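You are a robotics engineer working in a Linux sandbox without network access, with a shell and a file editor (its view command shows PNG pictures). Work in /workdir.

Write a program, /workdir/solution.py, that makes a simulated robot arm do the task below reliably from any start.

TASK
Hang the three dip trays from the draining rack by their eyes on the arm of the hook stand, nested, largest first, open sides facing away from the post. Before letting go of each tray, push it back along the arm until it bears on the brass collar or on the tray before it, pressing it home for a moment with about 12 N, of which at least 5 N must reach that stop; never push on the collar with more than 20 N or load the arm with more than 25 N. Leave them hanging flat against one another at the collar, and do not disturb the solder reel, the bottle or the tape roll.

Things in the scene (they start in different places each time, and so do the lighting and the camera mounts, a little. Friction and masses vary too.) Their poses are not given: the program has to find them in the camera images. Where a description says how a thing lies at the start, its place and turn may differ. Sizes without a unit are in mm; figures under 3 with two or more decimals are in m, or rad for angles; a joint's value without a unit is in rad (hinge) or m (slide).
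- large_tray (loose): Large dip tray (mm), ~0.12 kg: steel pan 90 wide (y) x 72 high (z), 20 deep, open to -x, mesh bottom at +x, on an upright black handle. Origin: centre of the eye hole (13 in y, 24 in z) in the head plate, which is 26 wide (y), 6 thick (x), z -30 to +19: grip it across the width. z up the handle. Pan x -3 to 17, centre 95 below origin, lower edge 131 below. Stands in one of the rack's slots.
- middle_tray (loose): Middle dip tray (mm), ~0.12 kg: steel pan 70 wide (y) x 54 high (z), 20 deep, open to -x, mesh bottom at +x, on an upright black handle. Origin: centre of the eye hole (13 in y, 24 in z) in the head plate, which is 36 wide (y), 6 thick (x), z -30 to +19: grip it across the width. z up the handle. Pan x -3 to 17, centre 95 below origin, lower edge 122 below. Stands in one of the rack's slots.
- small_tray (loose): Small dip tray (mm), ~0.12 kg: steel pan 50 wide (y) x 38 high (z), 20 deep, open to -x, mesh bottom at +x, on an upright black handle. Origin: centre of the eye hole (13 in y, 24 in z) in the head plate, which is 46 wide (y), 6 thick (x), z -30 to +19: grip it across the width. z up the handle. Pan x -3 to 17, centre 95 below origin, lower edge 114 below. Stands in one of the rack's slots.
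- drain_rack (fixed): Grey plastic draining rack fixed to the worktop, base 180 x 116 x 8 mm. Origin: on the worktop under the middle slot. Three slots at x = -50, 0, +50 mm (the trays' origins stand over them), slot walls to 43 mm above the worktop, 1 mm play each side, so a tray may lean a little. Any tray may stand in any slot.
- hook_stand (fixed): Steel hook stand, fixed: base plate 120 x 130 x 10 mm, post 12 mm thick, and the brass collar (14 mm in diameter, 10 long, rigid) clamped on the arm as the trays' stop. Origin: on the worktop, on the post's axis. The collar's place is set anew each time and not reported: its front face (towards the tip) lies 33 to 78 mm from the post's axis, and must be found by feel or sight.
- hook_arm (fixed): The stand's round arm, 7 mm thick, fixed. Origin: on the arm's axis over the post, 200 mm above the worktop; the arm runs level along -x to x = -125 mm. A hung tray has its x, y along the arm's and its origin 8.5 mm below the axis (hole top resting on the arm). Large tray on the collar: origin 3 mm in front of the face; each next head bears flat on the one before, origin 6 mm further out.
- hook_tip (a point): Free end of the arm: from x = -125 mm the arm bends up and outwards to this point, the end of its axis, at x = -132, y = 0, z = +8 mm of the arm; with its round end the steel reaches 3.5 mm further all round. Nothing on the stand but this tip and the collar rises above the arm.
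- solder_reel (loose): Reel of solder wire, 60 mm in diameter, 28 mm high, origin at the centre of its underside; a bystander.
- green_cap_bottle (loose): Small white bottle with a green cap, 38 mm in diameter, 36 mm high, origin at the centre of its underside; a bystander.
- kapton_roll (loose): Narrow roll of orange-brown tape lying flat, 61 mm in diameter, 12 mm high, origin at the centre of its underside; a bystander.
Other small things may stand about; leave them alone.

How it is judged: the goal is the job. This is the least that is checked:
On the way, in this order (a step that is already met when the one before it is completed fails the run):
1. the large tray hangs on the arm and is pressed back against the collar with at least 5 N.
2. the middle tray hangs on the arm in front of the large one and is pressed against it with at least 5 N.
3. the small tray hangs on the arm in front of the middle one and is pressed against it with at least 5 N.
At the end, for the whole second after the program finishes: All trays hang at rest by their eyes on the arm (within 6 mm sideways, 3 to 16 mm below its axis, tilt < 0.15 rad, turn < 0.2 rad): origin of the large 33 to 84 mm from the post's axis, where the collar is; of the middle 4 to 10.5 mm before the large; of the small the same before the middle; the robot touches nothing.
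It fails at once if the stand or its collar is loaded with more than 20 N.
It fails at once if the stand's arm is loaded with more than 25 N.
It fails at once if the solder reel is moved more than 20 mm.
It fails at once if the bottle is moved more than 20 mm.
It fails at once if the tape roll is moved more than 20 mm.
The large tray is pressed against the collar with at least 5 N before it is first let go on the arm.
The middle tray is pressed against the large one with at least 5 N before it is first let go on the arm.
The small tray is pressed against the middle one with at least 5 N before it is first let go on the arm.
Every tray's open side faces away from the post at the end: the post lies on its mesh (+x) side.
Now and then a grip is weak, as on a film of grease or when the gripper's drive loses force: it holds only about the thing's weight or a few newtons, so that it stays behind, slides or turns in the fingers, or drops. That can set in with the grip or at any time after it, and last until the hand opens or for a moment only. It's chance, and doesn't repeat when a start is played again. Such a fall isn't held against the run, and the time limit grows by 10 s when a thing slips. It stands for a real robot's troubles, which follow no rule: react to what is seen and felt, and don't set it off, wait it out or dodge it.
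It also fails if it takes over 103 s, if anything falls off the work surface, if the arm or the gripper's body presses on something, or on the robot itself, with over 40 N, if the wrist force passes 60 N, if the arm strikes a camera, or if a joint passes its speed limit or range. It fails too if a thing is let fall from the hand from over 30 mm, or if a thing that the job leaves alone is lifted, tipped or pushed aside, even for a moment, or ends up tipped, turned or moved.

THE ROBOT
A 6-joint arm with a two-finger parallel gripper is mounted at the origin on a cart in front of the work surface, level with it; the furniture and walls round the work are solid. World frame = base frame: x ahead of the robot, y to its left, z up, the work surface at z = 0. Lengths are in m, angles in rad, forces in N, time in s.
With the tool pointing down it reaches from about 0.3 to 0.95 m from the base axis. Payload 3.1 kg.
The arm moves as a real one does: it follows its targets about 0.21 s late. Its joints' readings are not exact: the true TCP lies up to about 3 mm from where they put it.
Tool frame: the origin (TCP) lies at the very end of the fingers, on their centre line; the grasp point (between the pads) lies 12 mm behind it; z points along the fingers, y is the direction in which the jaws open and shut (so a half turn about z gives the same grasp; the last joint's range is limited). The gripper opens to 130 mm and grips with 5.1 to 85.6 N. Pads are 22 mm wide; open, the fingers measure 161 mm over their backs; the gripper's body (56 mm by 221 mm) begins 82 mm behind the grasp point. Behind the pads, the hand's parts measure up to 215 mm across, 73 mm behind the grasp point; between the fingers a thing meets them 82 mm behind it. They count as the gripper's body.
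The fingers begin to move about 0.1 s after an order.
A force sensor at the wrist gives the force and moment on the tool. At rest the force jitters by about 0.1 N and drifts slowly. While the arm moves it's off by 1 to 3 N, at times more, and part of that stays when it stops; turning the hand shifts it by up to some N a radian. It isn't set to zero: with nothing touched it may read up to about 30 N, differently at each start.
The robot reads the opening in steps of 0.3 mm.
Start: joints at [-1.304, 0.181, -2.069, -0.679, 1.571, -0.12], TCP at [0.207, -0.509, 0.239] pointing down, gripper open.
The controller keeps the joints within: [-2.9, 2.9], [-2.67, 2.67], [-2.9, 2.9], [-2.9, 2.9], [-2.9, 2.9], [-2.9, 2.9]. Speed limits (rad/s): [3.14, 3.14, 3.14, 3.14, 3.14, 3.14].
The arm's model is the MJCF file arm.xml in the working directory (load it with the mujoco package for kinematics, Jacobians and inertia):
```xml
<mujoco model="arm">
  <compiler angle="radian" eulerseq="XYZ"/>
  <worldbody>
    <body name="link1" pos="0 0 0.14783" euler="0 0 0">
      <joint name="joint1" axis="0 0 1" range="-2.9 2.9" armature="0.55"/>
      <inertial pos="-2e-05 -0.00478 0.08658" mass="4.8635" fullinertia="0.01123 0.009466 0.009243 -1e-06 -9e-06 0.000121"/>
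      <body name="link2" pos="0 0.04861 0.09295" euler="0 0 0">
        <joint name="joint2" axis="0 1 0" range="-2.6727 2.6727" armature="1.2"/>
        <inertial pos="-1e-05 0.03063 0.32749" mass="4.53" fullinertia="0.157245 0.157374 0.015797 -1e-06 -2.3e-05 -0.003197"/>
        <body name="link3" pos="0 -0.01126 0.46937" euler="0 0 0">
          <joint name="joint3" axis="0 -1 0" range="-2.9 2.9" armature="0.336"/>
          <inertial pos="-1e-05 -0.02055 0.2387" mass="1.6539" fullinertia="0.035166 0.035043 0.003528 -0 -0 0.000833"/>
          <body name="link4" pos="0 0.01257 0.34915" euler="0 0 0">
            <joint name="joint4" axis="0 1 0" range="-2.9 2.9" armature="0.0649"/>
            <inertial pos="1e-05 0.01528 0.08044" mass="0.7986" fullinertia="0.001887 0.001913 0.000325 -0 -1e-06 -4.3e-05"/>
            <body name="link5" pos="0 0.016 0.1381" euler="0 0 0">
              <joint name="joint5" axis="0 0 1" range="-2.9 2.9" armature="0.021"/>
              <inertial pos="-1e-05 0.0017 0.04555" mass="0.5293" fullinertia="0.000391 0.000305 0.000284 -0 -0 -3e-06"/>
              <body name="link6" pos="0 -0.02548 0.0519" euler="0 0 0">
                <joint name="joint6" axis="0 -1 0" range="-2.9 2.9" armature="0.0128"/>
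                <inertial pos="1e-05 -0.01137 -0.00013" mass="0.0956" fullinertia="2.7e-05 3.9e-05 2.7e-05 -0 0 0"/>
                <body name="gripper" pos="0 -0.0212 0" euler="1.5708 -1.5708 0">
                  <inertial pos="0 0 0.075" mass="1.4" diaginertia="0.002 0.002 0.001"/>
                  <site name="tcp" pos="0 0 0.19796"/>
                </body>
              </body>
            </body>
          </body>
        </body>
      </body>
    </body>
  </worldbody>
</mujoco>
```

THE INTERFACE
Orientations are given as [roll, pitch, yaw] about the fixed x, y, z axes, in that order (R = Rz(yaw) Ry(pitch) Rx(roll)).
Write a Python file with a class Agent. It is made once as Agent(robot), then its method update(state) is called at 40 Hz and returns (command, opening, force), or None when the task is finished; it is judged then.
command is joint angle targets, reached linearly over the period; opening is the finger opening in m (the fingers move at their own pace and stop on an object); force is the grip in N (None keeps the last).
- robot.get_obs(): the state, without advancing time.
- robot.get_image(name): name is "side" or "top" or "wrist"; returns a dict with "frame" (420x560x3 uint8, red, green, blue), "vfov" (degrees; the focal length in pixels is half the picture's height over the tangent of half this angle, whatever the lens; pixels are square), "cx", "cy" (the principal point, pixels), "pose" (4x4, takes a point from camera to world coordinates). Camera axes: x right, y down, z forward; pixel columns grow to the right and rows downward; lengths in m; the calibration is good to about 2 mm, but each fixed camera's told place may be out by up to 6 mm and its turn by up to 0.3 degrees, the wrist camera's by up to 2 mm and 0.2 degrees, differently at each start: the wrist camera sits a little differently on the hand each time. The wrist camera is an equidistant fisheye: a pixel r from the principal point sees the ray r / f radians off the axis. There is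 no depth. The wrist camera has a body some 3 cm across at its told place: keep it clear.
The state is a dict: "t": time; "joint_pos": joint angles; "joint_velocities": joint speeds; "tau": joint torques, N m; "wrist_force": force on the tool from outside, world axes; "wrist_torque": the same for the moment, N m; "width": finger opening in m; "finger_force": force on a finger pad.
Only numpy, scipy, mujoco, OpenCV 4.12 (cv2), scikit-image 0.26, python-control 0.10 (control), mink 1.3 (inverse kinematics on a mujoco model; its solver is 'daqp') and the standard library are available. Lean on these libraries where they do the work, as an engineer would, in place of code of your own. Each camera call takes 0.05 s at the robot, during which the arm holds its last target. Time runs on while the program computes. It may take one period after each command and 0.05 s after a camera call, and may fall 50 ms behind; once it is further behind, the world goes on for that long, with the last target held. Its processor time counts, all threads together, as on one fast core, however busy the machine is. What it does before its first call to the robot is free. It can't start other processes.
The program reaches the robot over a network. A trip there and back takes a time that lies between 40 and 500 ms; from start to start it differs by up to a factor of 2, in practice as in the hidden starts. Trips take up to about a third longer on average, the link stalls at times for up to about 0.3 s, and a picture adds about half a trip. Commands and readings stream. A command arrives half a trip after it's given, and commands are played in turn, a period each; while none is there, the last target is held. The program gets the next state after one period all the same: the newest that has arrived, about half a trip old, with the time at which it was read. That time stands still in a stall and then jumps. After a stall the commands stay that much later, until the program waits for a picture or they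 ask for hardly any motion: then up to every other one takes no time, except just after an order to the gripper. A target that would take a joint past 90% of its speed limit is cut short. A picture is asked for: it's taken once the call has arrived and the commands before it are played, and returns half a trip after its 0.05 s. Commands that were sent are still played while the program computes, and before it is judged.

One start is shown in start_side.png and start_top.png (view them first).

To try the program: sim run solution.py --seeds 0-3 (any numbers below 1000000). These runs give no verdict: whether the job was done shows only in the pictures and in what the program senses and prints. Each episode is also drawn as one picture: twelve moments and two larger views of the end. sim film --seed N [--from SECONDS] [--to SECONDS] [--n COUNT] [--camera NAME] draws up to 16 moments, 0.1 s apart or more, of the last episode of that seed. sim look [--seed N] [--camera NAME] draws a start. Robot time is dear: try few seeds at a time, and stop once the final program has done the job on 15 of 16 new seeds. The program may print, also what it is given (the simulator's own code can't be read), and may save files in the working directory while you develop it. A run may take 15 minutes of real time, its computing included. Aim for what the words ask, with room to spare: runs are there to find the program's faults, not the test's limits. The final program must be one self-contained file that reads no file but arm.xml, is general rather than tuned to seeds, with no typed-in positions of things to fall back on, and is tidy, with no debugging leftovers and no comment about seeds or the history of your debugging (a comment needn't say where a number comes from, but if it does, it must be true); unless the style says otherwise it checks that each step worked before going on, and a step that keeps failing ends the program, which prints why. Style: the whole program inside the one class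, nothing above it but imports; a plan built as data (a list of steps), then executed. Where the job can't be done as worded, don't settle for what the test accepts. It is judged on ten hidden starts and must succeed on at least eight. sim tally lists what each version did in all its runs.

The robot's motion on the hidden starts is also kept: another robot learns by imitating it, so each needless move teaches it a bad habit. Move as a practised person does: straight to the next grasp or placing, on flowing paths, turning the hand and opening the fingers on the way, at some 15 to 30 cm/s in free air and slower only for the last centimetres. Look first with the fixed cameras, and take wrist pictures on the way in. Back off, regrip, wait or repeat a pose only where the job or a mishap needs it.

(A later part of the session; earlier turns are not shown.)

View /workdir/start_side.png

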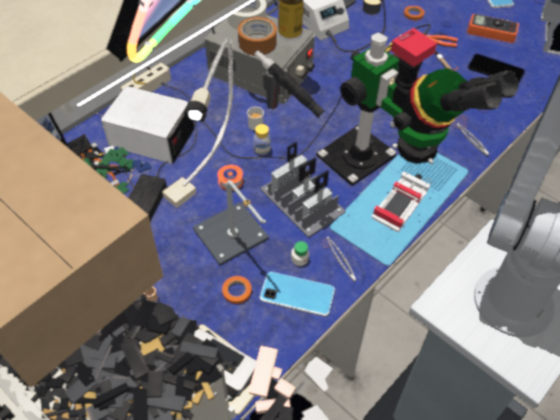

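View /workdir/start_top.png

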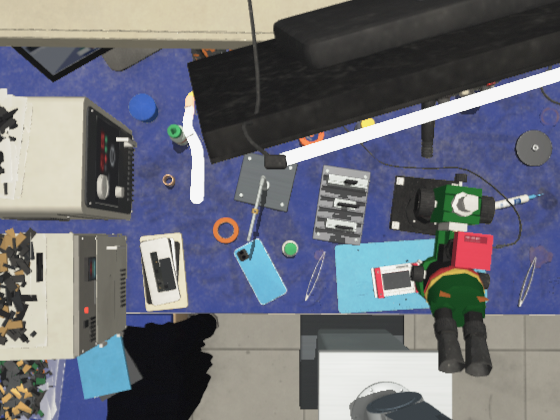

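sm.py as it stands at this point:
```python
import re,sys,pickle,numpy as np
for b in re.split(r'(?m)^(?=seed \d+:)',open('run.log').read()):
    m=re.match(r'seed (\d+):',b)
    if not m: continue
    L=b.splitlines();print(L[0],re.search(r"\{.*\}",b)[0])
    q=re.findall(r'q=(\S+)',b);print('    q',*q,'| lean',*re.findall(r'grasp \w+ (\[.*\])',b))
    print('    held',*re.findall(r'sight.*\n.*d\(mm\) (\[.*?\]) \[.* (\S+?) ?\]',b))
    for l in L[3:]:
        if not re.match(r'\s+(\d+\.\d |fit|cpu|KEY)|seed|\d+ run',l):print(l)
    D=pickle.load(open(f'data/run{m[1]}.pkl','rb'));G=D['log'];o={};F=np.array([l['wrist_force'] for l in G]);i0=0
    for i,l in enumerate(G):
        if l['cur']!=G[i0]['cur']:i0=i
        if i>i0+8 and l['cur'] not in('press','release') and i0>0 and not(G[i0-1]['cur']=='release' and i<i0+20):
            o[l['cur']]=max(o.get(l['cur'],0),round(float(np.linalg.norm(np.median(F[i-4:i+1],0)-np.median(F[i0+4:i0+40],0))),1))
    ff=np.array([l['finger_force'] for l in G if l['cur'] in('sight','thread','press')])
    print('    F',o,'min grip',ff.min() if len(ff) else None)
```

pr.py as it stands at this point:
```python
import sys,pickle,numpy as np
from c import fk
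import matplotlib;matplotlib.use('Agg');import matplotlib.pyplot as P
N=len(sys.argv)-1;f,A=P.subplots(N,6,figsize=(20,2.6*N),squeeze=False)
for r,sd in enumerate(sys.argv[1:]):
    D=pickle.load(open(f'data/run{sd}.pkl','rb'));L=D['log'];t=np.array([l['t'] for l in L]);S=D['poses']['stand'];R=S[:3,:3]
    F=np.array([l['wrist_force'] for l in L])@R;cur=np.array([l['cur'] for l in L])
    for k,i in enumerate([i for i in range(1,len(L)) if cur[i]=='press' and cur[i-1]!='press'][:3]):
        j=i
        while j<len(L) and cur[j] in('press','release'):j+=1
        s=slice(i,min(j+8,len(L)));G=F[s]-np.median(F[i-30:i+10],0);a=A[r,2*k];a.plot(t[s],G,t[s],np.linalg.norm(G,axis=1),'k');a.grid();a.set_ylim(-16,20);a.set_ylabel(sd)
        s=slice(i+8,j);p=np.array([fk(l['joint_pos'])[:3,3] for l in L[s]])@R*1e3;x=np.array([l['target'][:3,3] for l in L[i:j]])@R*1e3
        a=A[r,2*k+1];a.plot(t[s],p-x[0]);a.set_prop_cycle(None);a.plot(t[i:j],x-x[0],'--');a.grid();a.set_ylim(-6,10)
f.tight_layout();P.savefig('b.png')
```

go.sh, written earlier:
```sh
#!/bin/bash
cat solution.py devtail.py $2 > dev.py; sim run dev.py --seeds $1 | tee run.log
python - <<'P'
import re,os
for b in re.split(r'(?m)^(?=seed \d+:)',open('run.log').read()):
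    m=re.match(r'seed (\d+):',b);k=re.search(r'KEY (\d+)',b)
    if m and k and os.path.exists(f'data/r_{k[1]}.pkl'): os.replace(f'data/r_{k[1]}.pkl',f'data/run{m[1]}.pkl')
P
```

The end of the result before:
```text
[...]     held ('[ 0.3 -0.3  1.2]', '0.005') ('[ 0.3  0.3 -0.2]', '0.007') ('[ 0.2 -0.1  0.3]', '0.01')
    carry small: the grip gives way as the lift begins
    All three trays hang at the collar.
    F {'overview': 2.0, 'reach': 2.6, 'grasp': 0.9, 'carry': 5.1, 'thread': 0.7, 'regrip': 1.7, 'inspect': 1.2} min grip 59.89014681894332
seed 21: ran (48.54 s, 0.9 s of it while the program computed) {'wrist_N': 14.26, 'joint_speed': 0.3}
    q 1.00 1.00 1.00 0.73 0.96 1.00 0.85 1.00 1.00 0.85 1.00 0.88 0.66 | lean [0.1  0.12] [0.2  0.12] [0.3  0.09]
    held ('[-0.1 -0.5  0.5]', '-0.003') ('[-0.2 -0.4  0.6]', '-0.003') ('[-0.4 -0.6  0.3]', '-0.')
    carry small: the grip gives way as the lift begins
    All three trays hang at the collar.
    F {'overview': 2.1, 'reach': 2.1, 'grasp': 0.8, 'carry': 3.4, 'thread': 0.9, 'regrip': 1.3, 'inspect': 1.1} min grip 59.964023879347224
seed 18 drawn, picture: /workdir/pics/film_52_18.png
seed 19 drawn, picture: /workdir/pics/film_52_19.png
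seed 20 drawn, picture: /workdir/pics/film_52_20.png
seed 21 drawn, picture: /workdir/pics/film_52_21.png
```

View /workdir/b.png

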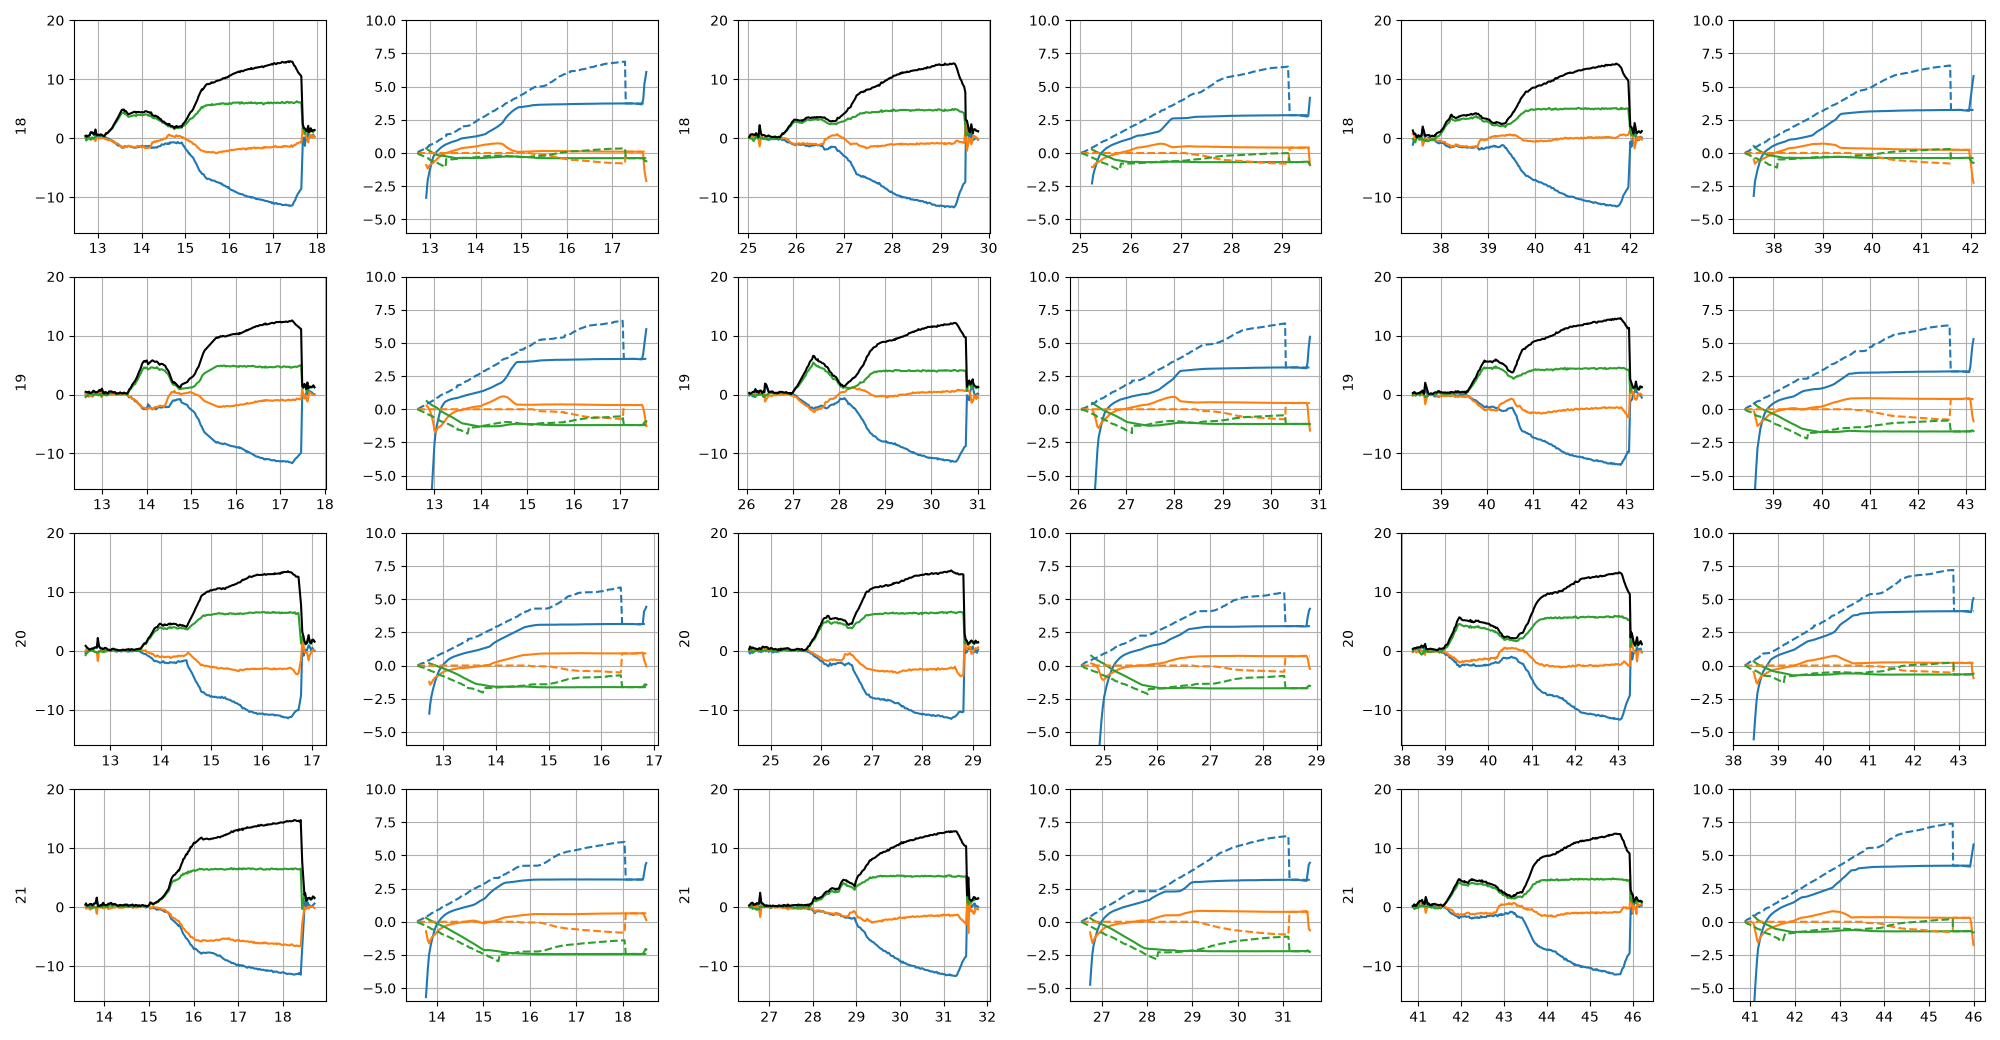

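```bash
cd /workdir && python - <<'P'
import pickle,numpy as np,cv2
for s in (20,21):
    G=pickle.load(open(f'data/run{s}.pkl','rb'))['log']
    i=[k for k,l in enumerate(G) if l['cur']=='regrip'][0]
    print([round(l['finger_force']) for l in G[i-12:i+55]])
print(cv2.imread('pics/film_52_18.png').shape)
P
```

View /workdir/pics/film_52_21.png

```text
[0, 0, 0, 60, 60, 60, 60, 60, 60, 60, 52, 48, 46, 45, 45, 45, 45, 45, 45, 45, 45, 45, 45, 45, 45, 45, 45, 45, 45, 45, 45, 45, 45, 45, 45, 45, 45, 45, 45, 45, 45, 45, 45, 45, 45, 45, 45, 45, 0, 0, 0, 0, 0, 0, 0, 0, 0, 0, 0, 0, 0, 0, 0, 12, 60, 60, 60]
[0, 0, 0, 0, 0, 0, 60, 60, 60, 60, 60, 60, 45, 20, 13, 12, 11, 11, 11, 11, 11, 11, 11, 11, 11, 11, 11, 11, 11, 11, 11, 11, 11, 11, 11, 11, 11, 11, 11, 11, 11, 11, 11, 11, 11, 0, 0, 0, 0, 0, 0, 0, 0, 0, 0, 0, 0, 0, 0, 9, 60, 60, 60, 60, 60, 60, 60]
(1125, 1200, 3)
```

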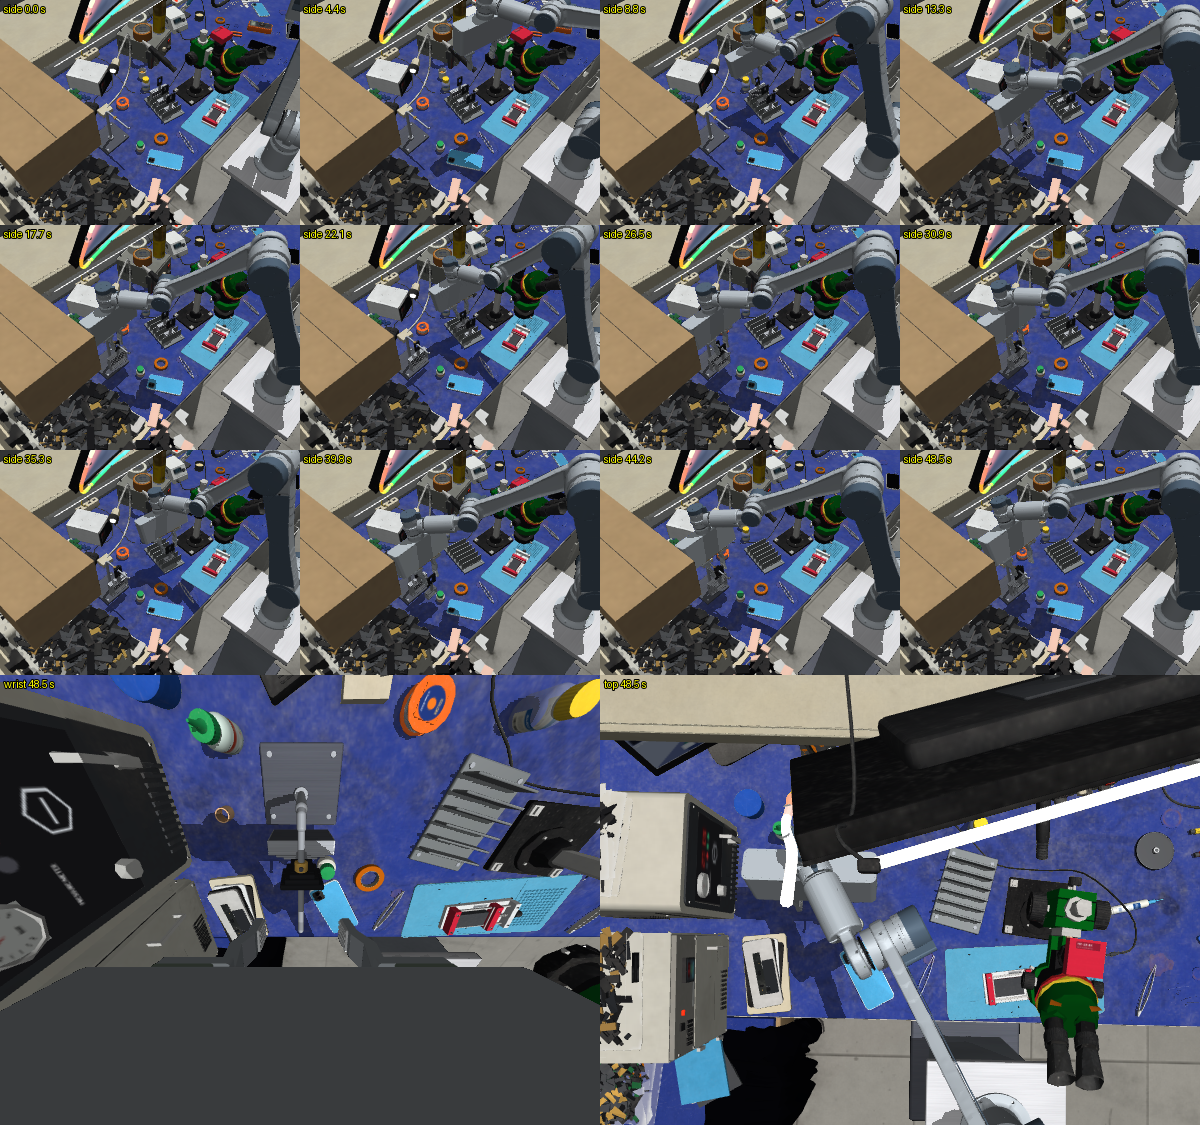

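```bash
cd /workdir && ./go.sh 22-25 >/dev/null; python sm.py; grep picture run.log
```

```text
seed 22: ran (48.66 s, 0.68 s of it while the program computed) {'wrist_N': 13.24, 'joint_speed': 0.32}
    q 1.00 1.00 0.98 0.79 1.00 1.00 0.91 0.94 1.00 0.93 1.00 0.89 0.74 | lean [0.2  0.15] [0.   0.24] [0.2  0.06]
    held ('[-0.2 -0.5 -0.1]', '0.001') ('[-0.4 -0.6 -0.3]', '0.002') ('[-0.1 -0.5  1.7]', '-0.007')
    All three trays hang at the collar.
    F {'overview': 2.1, 'reach': 2.3, 'grasp': 1.1, 'carry': 2.0, 'thread': 0.8, 'inspect': 1.3} min grip 59.97308437216361
seed 23: ran (44.92 s, 0.89 s of it while the program computed) {'wrist_N': 12.4, 'joint_speed': 0.26}
    q 1.00 1.00 1.00 0.77 0.96 1.00 0.83 0.89 1.00 0.89 1.00 0.84 0.66 | lean [0. 0.] [0. 0.] [0. 0.]
    held ('[ 0.5 -0.8  0.6]', '-0.006') ('[ 0.6 -0.8  0.9]', '-0.') ('[ 0.5 -0.8  0.7]', '-0.005')
    All three trays hang at the collar.
    F {'overview': 3.2, 'reach': 1.8, 'grasp': 0.8, 'carry': 3.2, 'thread': 0.7, 'inspect': 1.4} min grip 59.98822420835495
seed 24: ran (45.43 s, 0.65 s of it while the program computed) {'wrist_N': 13.76, 'joint_speed': 0.26}
    q 1.00 1.00 1.00 0.81 1.00 0.98 0.84 0.91 0.98 0.88 1.00 0.77 0.74 | lean [0.   0.18] [0.3  0.03] [0.3  0.03]
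    held ('[-0.3  1.   0.2]', '0.008') ('[-0.6  1.  -0.2]', '-0.004') ('[0.  1.2 0.2]', '-0.001')
    All three trays hang at the collar.
    F {'overview': 1.7, 'reach': 2.5, 'grasp': 1.0, 'carry': 3.8, 'thread': 0.8, 'inspect': 1.5} min grip 59.9957799911499
seed 25: ran (44.84 s, 0.71 s of it while the program computed) {'wrist_N': 13.48, 'joint_speed': 0.26}
    q 1.00 1.00 1.00 0.67 1.00 0.95 0.89 1.00 0.98 0.90 1.00 0.82 0.74 | lean [0.1  0.27] [0.1  0.21] [0.   0.27]
    held ('[0.1 0.7 0.6]', '0.') ('[ 0.2  0.9 -1.2]', '0.036') ('[-1.2  0.5  3.4]', '-0.014')
    All three trays hang at the collar.
    F {'overview': 1.8, 'reach': 2.1, 'grasp': 1.0, 'carry': 2.2, 'thread': 0.8, 'inspect': 1.1} min grip 14.46065191179514
seed 22 drawn, picture: /workdir/pics/film_56_22.png
seed 23 drawn, picture: /workdir/pics/film_56_23.png
seed 24 drawn, picture: /workdir/pics/film_56_24.png
seed 25 drawn, picture: /workdir/pics/film_56_25.png
```

```bash
cd /workdir && python - <<'P'
import pickle,numpy as np,cv2
G=pickle.load(open('data/run25.pkl','rb'))['log']
print([(round(l['t'],2),l['cur'],len([0]),round(l['finger_force'])) for l in G if l['cur'] in('carry','sight','thread','press') and l['finger_force']<55])
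P
python pr.py 22 23 24 25
cat > ends.py <<'P'
import sys,glob,cv2,numpy as np,os
T=[]
for s in sys.argv[1:]:
    f=max(glob.glob(f'pics/film_*_{s}.png'),key=os.path.getmtime);im=cv2.imread(f)[675:,:600][70:290,190:410]
    im=cv2.resize(im,None,fx=2.2,fy=2.2,interpolation=cv2.INTER_CUBIC);cv2.putText(im,s,(5,25),0,.9,(0,255,255),2);T.append(im)
cv2.imwrite('a.png',np.vstack([np.hstack(T[i:i+4]) for i in range(0,len(T),4)]))
P
python ends.py 18 19 20 21 22 23 24 25
```

View /workdir/b.png

View /workdir/a.png

```text
[(22.88, 'carry', 1, 26), (22.91, 'carry', 1, 17), (22.93, 'sight', 1, 14)]
```

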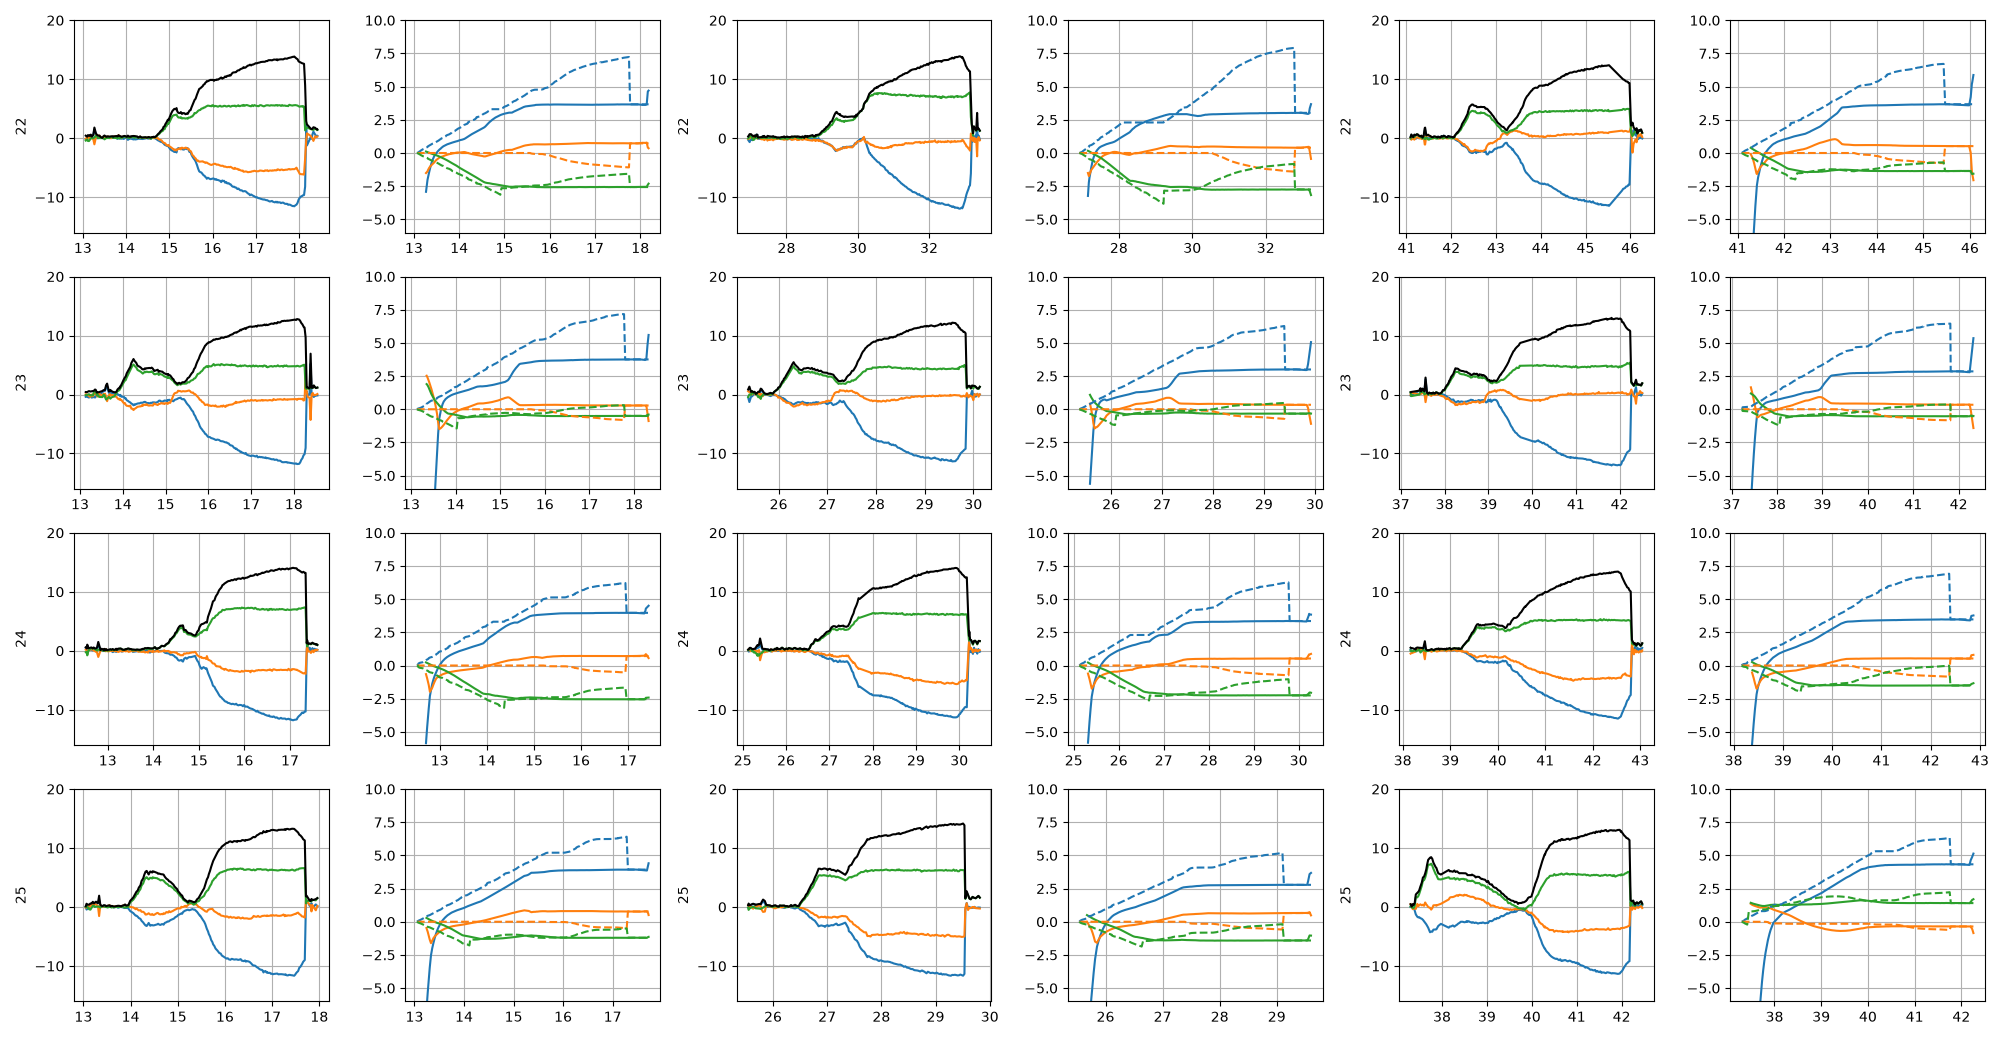

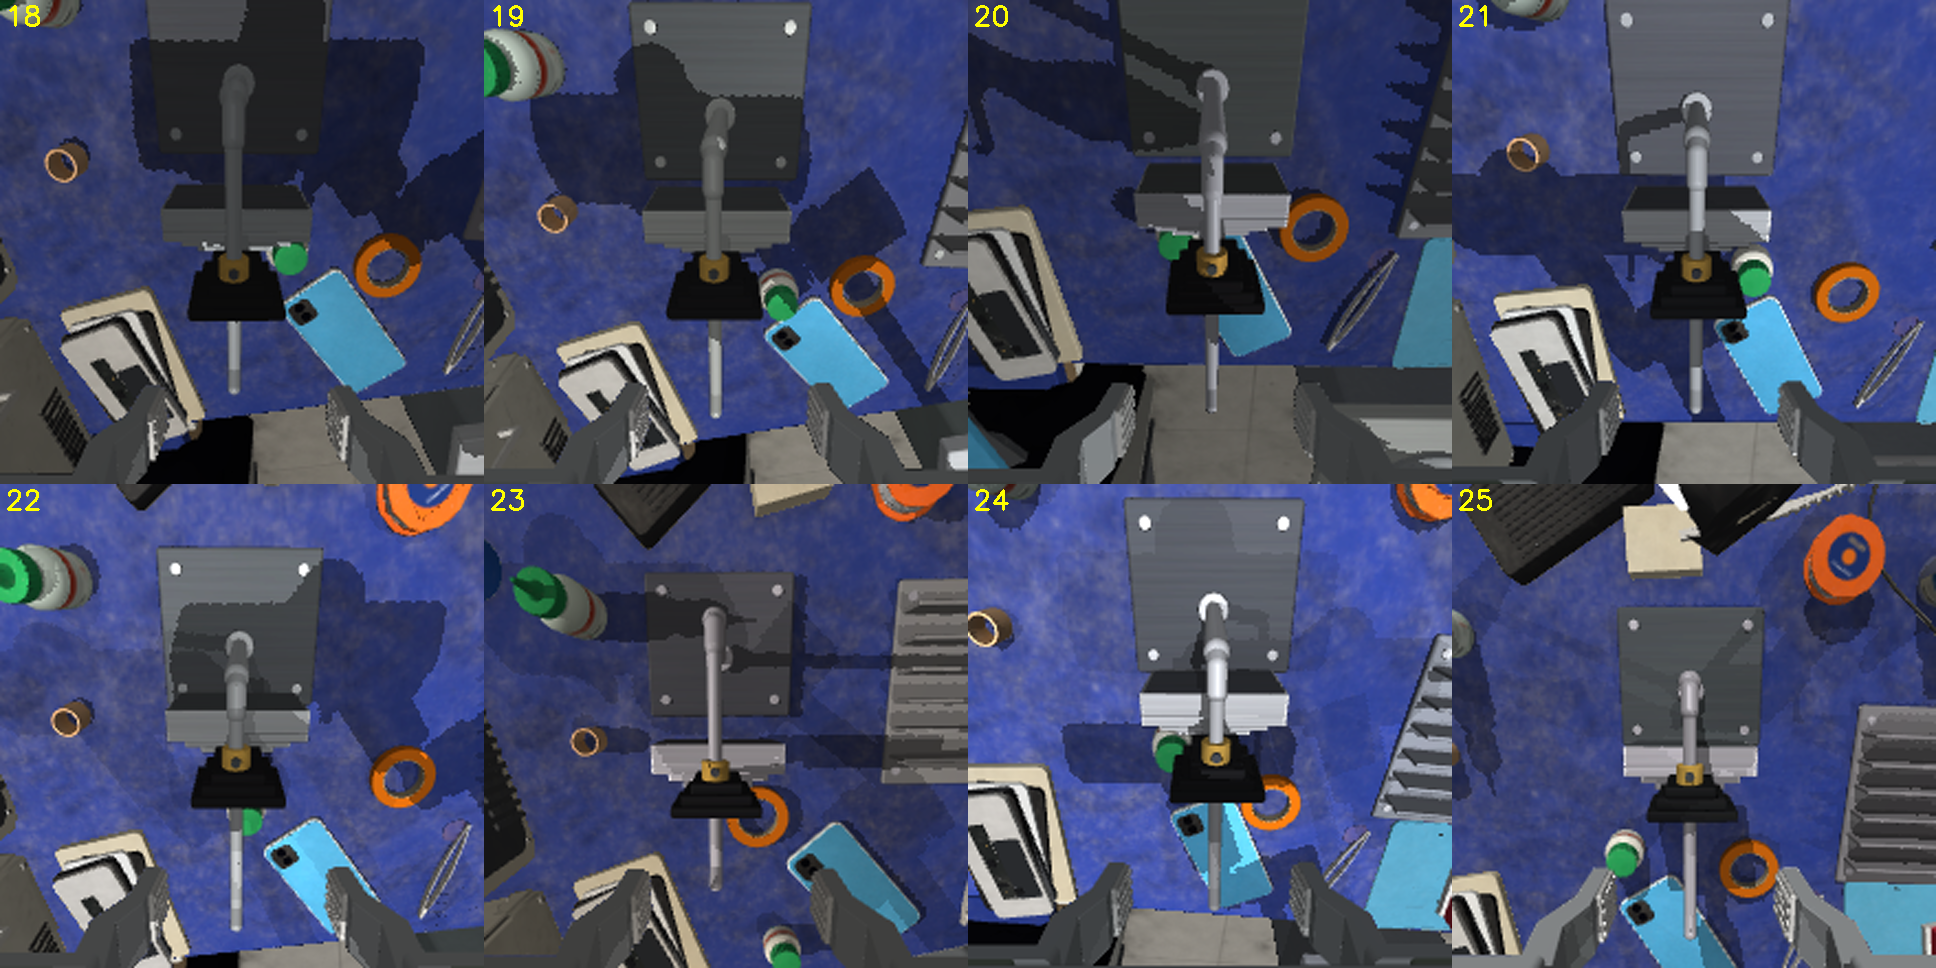

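```bash
cd /workdir && sim run solution.py --seeds 26-29
```

```text
seed 26: ran (42.71 s, 0.92 s of it while the program computed)
  peaks (forces smoothed over 0.04 s; joint_speed as a share of its limit): {'wrist_N': 13.45, 'joint_speed': 0.3}
  printed:
    All three trays hang at the collar.
seed 27: ran (45.03 s, 0.86 s of it while the program computed)
  peaks (forces smoothed over 0.04 s; joint_speed as a share of its limit): {'wrist_N': 13.37, 'joint_speed': 0.31}
  printed:
    All three trays hang at the collar.
seed 28: ran (44.03 s, 0.68 s of it while the program computed)
  peaks (forces smoothed over 0.04 s; joint_speed as a share of its limit): {'wrist_N': 13.99, 'joint_speed': 0.25}
  printed:
    All three trays hang at the collar.
seed 29: ran (44.24 s, 0.74 s of it while the program computed)
  peaks (forces smoothed over 0.04 s; joint_speed as a share of its limit): {'wrist_N': 14.28, 'joint_speed': 0.3}
  printed:
    All three trays hang at the collar.
seed 26 drawn, picture: /workdir/pics/film_60_26.png
seed 27 drawn, picture: /workdir/pics/film_60_27.png
seed 28 drawn, picture: /workdir/pics/film_60_28.png
seed 29 drawn, picture: /workdir/pics/film_60_29.png
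4 run
```

```bash
cd /workdir && sim run solution.py --seeds 30-33; python ends.py 26 27 28 29 30 31 32 33; sim tally | tail -5
```

View /workdir/a.png

```text
seed 30: ran (45.1 s, 0.77 s of it while the program computed)
  peaks (forces smoothed over 0.04 s; joint_speed as a share of its limit): {'wrist_N': 12.21, 'joint_speed': 0.26}
  printed:
    All three trays hang at the collar.
seed 31: ran (46.43 s, 0.85 s of it while the program computed)
  peaks (forces smoothed over 0.04 s; joint_speed as a share of its limit): {'wrist_N': 13.62, 'joint_speed': 0.3}
  printed:
    carry small: the grip gives way as the lift begins
    All three trays hang at the collar.
seed 32: ran (44.49 s, 0.82 s of it while the program computed)
  peaks (forces smoothed over 0.04 s; joint_speed as a share of its limit): {'wrist_N': 13.88, 'joint_speed': 0.26}
  printed:
    All three trays hang at the collar.
seed 33: ran (46.47 s, 0.68 s of it while the program computed)
  peaks (forces smoothed over 0.04 s; joint_speed as a share of its limit): {'wrist_N': 14.74, 'joint_speed': 0.28}
  printed:
    All three trays hang at the collar.
seed 30 drawn, picture: /workdir/pics/film_64_30.png
seed 31 drawn, picture: /workdir/pics/film_64_31.png
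seed 32 drawn, picture: /workdir/pics/film_64_32.png
seed 33 drawn, picture: /workdir/pics/film_64_33.png
4 run
version 12, dev.py: 1 runs, on seeds 12; peak wrist force 13 N, highest fall 0 mm, largest shift of a thing to be left alone 0 mm
version 13, dev.py: 1 runs, on seeds 12; peak wrist force 12 N, highest fall 0 mm, largest shift of a thing to be left alone 0 mm
version 14, dev.py: 1 runs, on seeds 12; peak wrist force 13 N, highest fall 0 mm, largest shift of a thing to be left alone 0 mm
version 15, dev.py: 8 runs, on seeds 18-25; peak wrist force 14 N, highest fall 0 mm, largest shift of a thing to be left alone 0 mm
version 16, solution.py as it stands: 8 runs, on seeds 26-33; peak wrist force 15 N, highest fall 0 mm, largest shift of a thing to be left alone 0 mm
```

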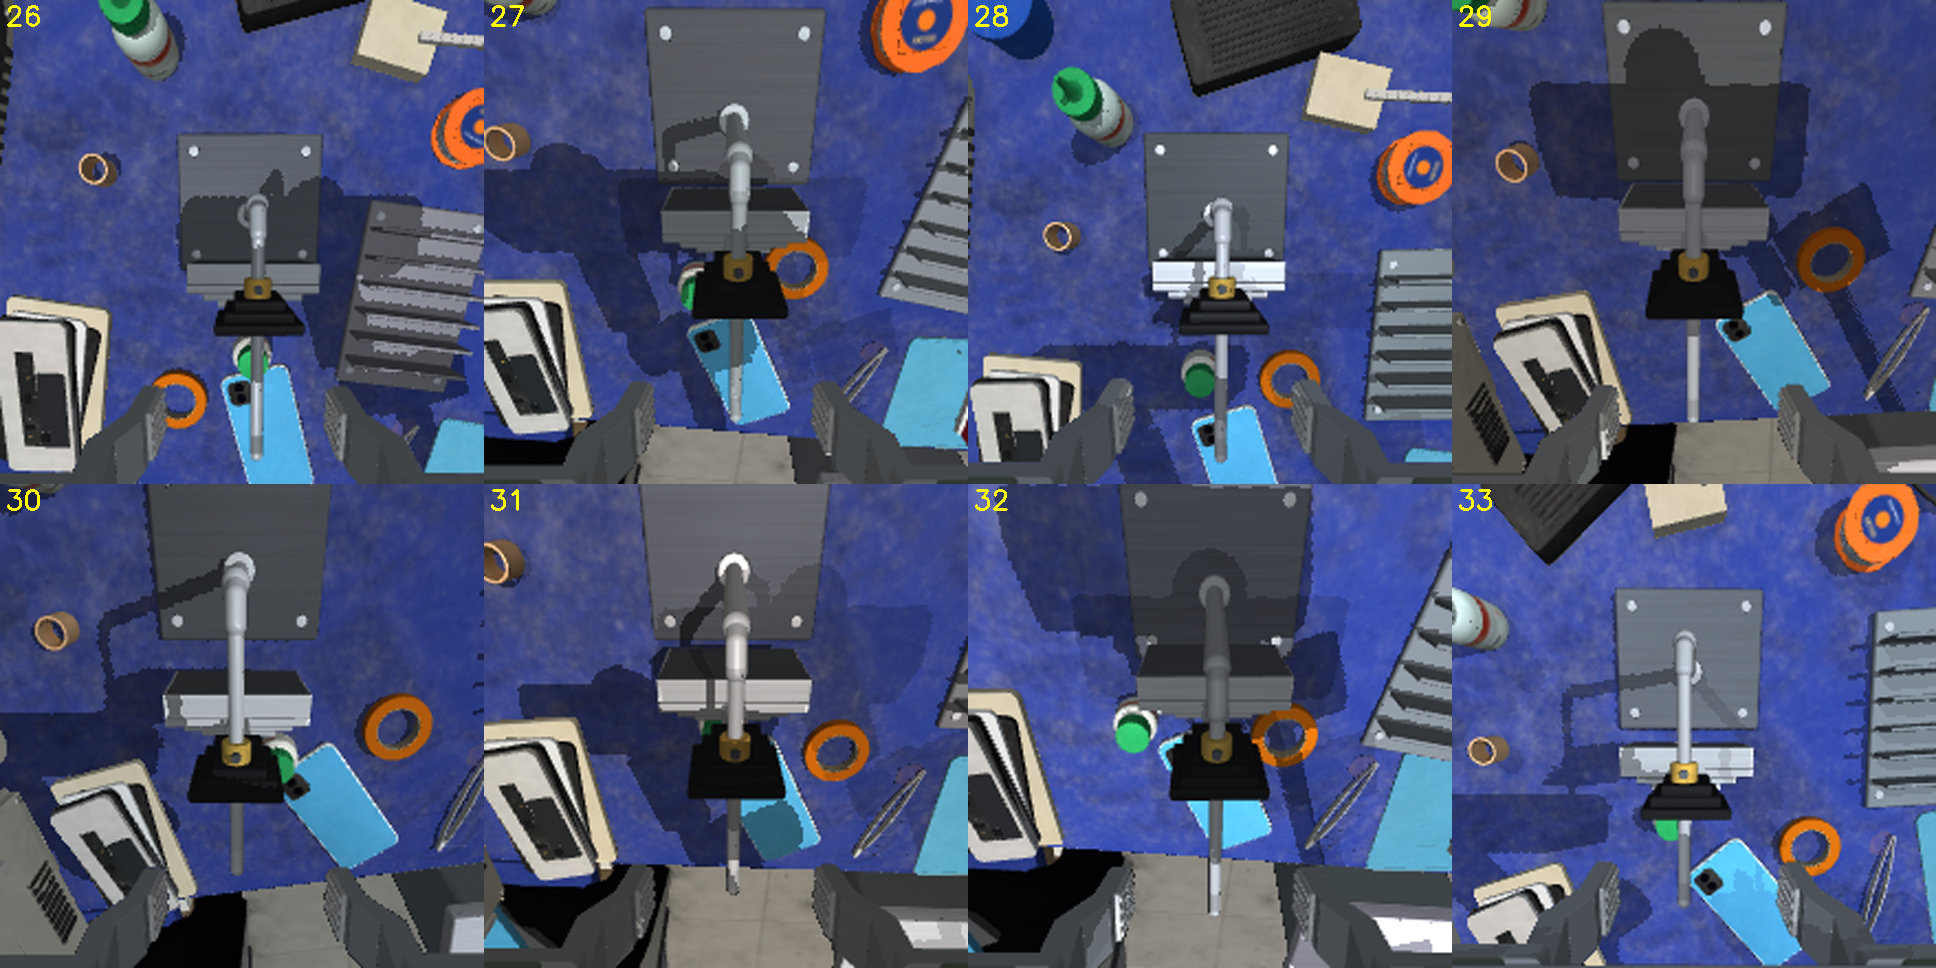

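```bash
cd /workdir && python - <<'P'
import ast
t=ast.parse(open('solution.py').read());print([type(n).__name__ for n in t.body])
P
grep -n -i -E "print\(|open\(|from_file|seed|debug|todo" solution.py; wc -l solution.py; head -c $(wc -c < solution.py) dev.py | cmp - solution.py && echo same-as-logged-runs
```

```text
['Import', 'Import', 'Import', 'Import', 'Import', 'ImportFrom', 'ImportFrom', 'ImportFrom', 'ImportFrom', 'ImportFrom', 'ClassDef']
129:                print(f"{' '.join([name, *args])}: {mishap}")
131:                    print("Stopping: this cannot be put right.")
137:        print("All three trays hang at the collar.")
500:        spec = mujoco.MjSpec.from_file("arm.xml")
885 solution.py
same-as-logged-runs
```

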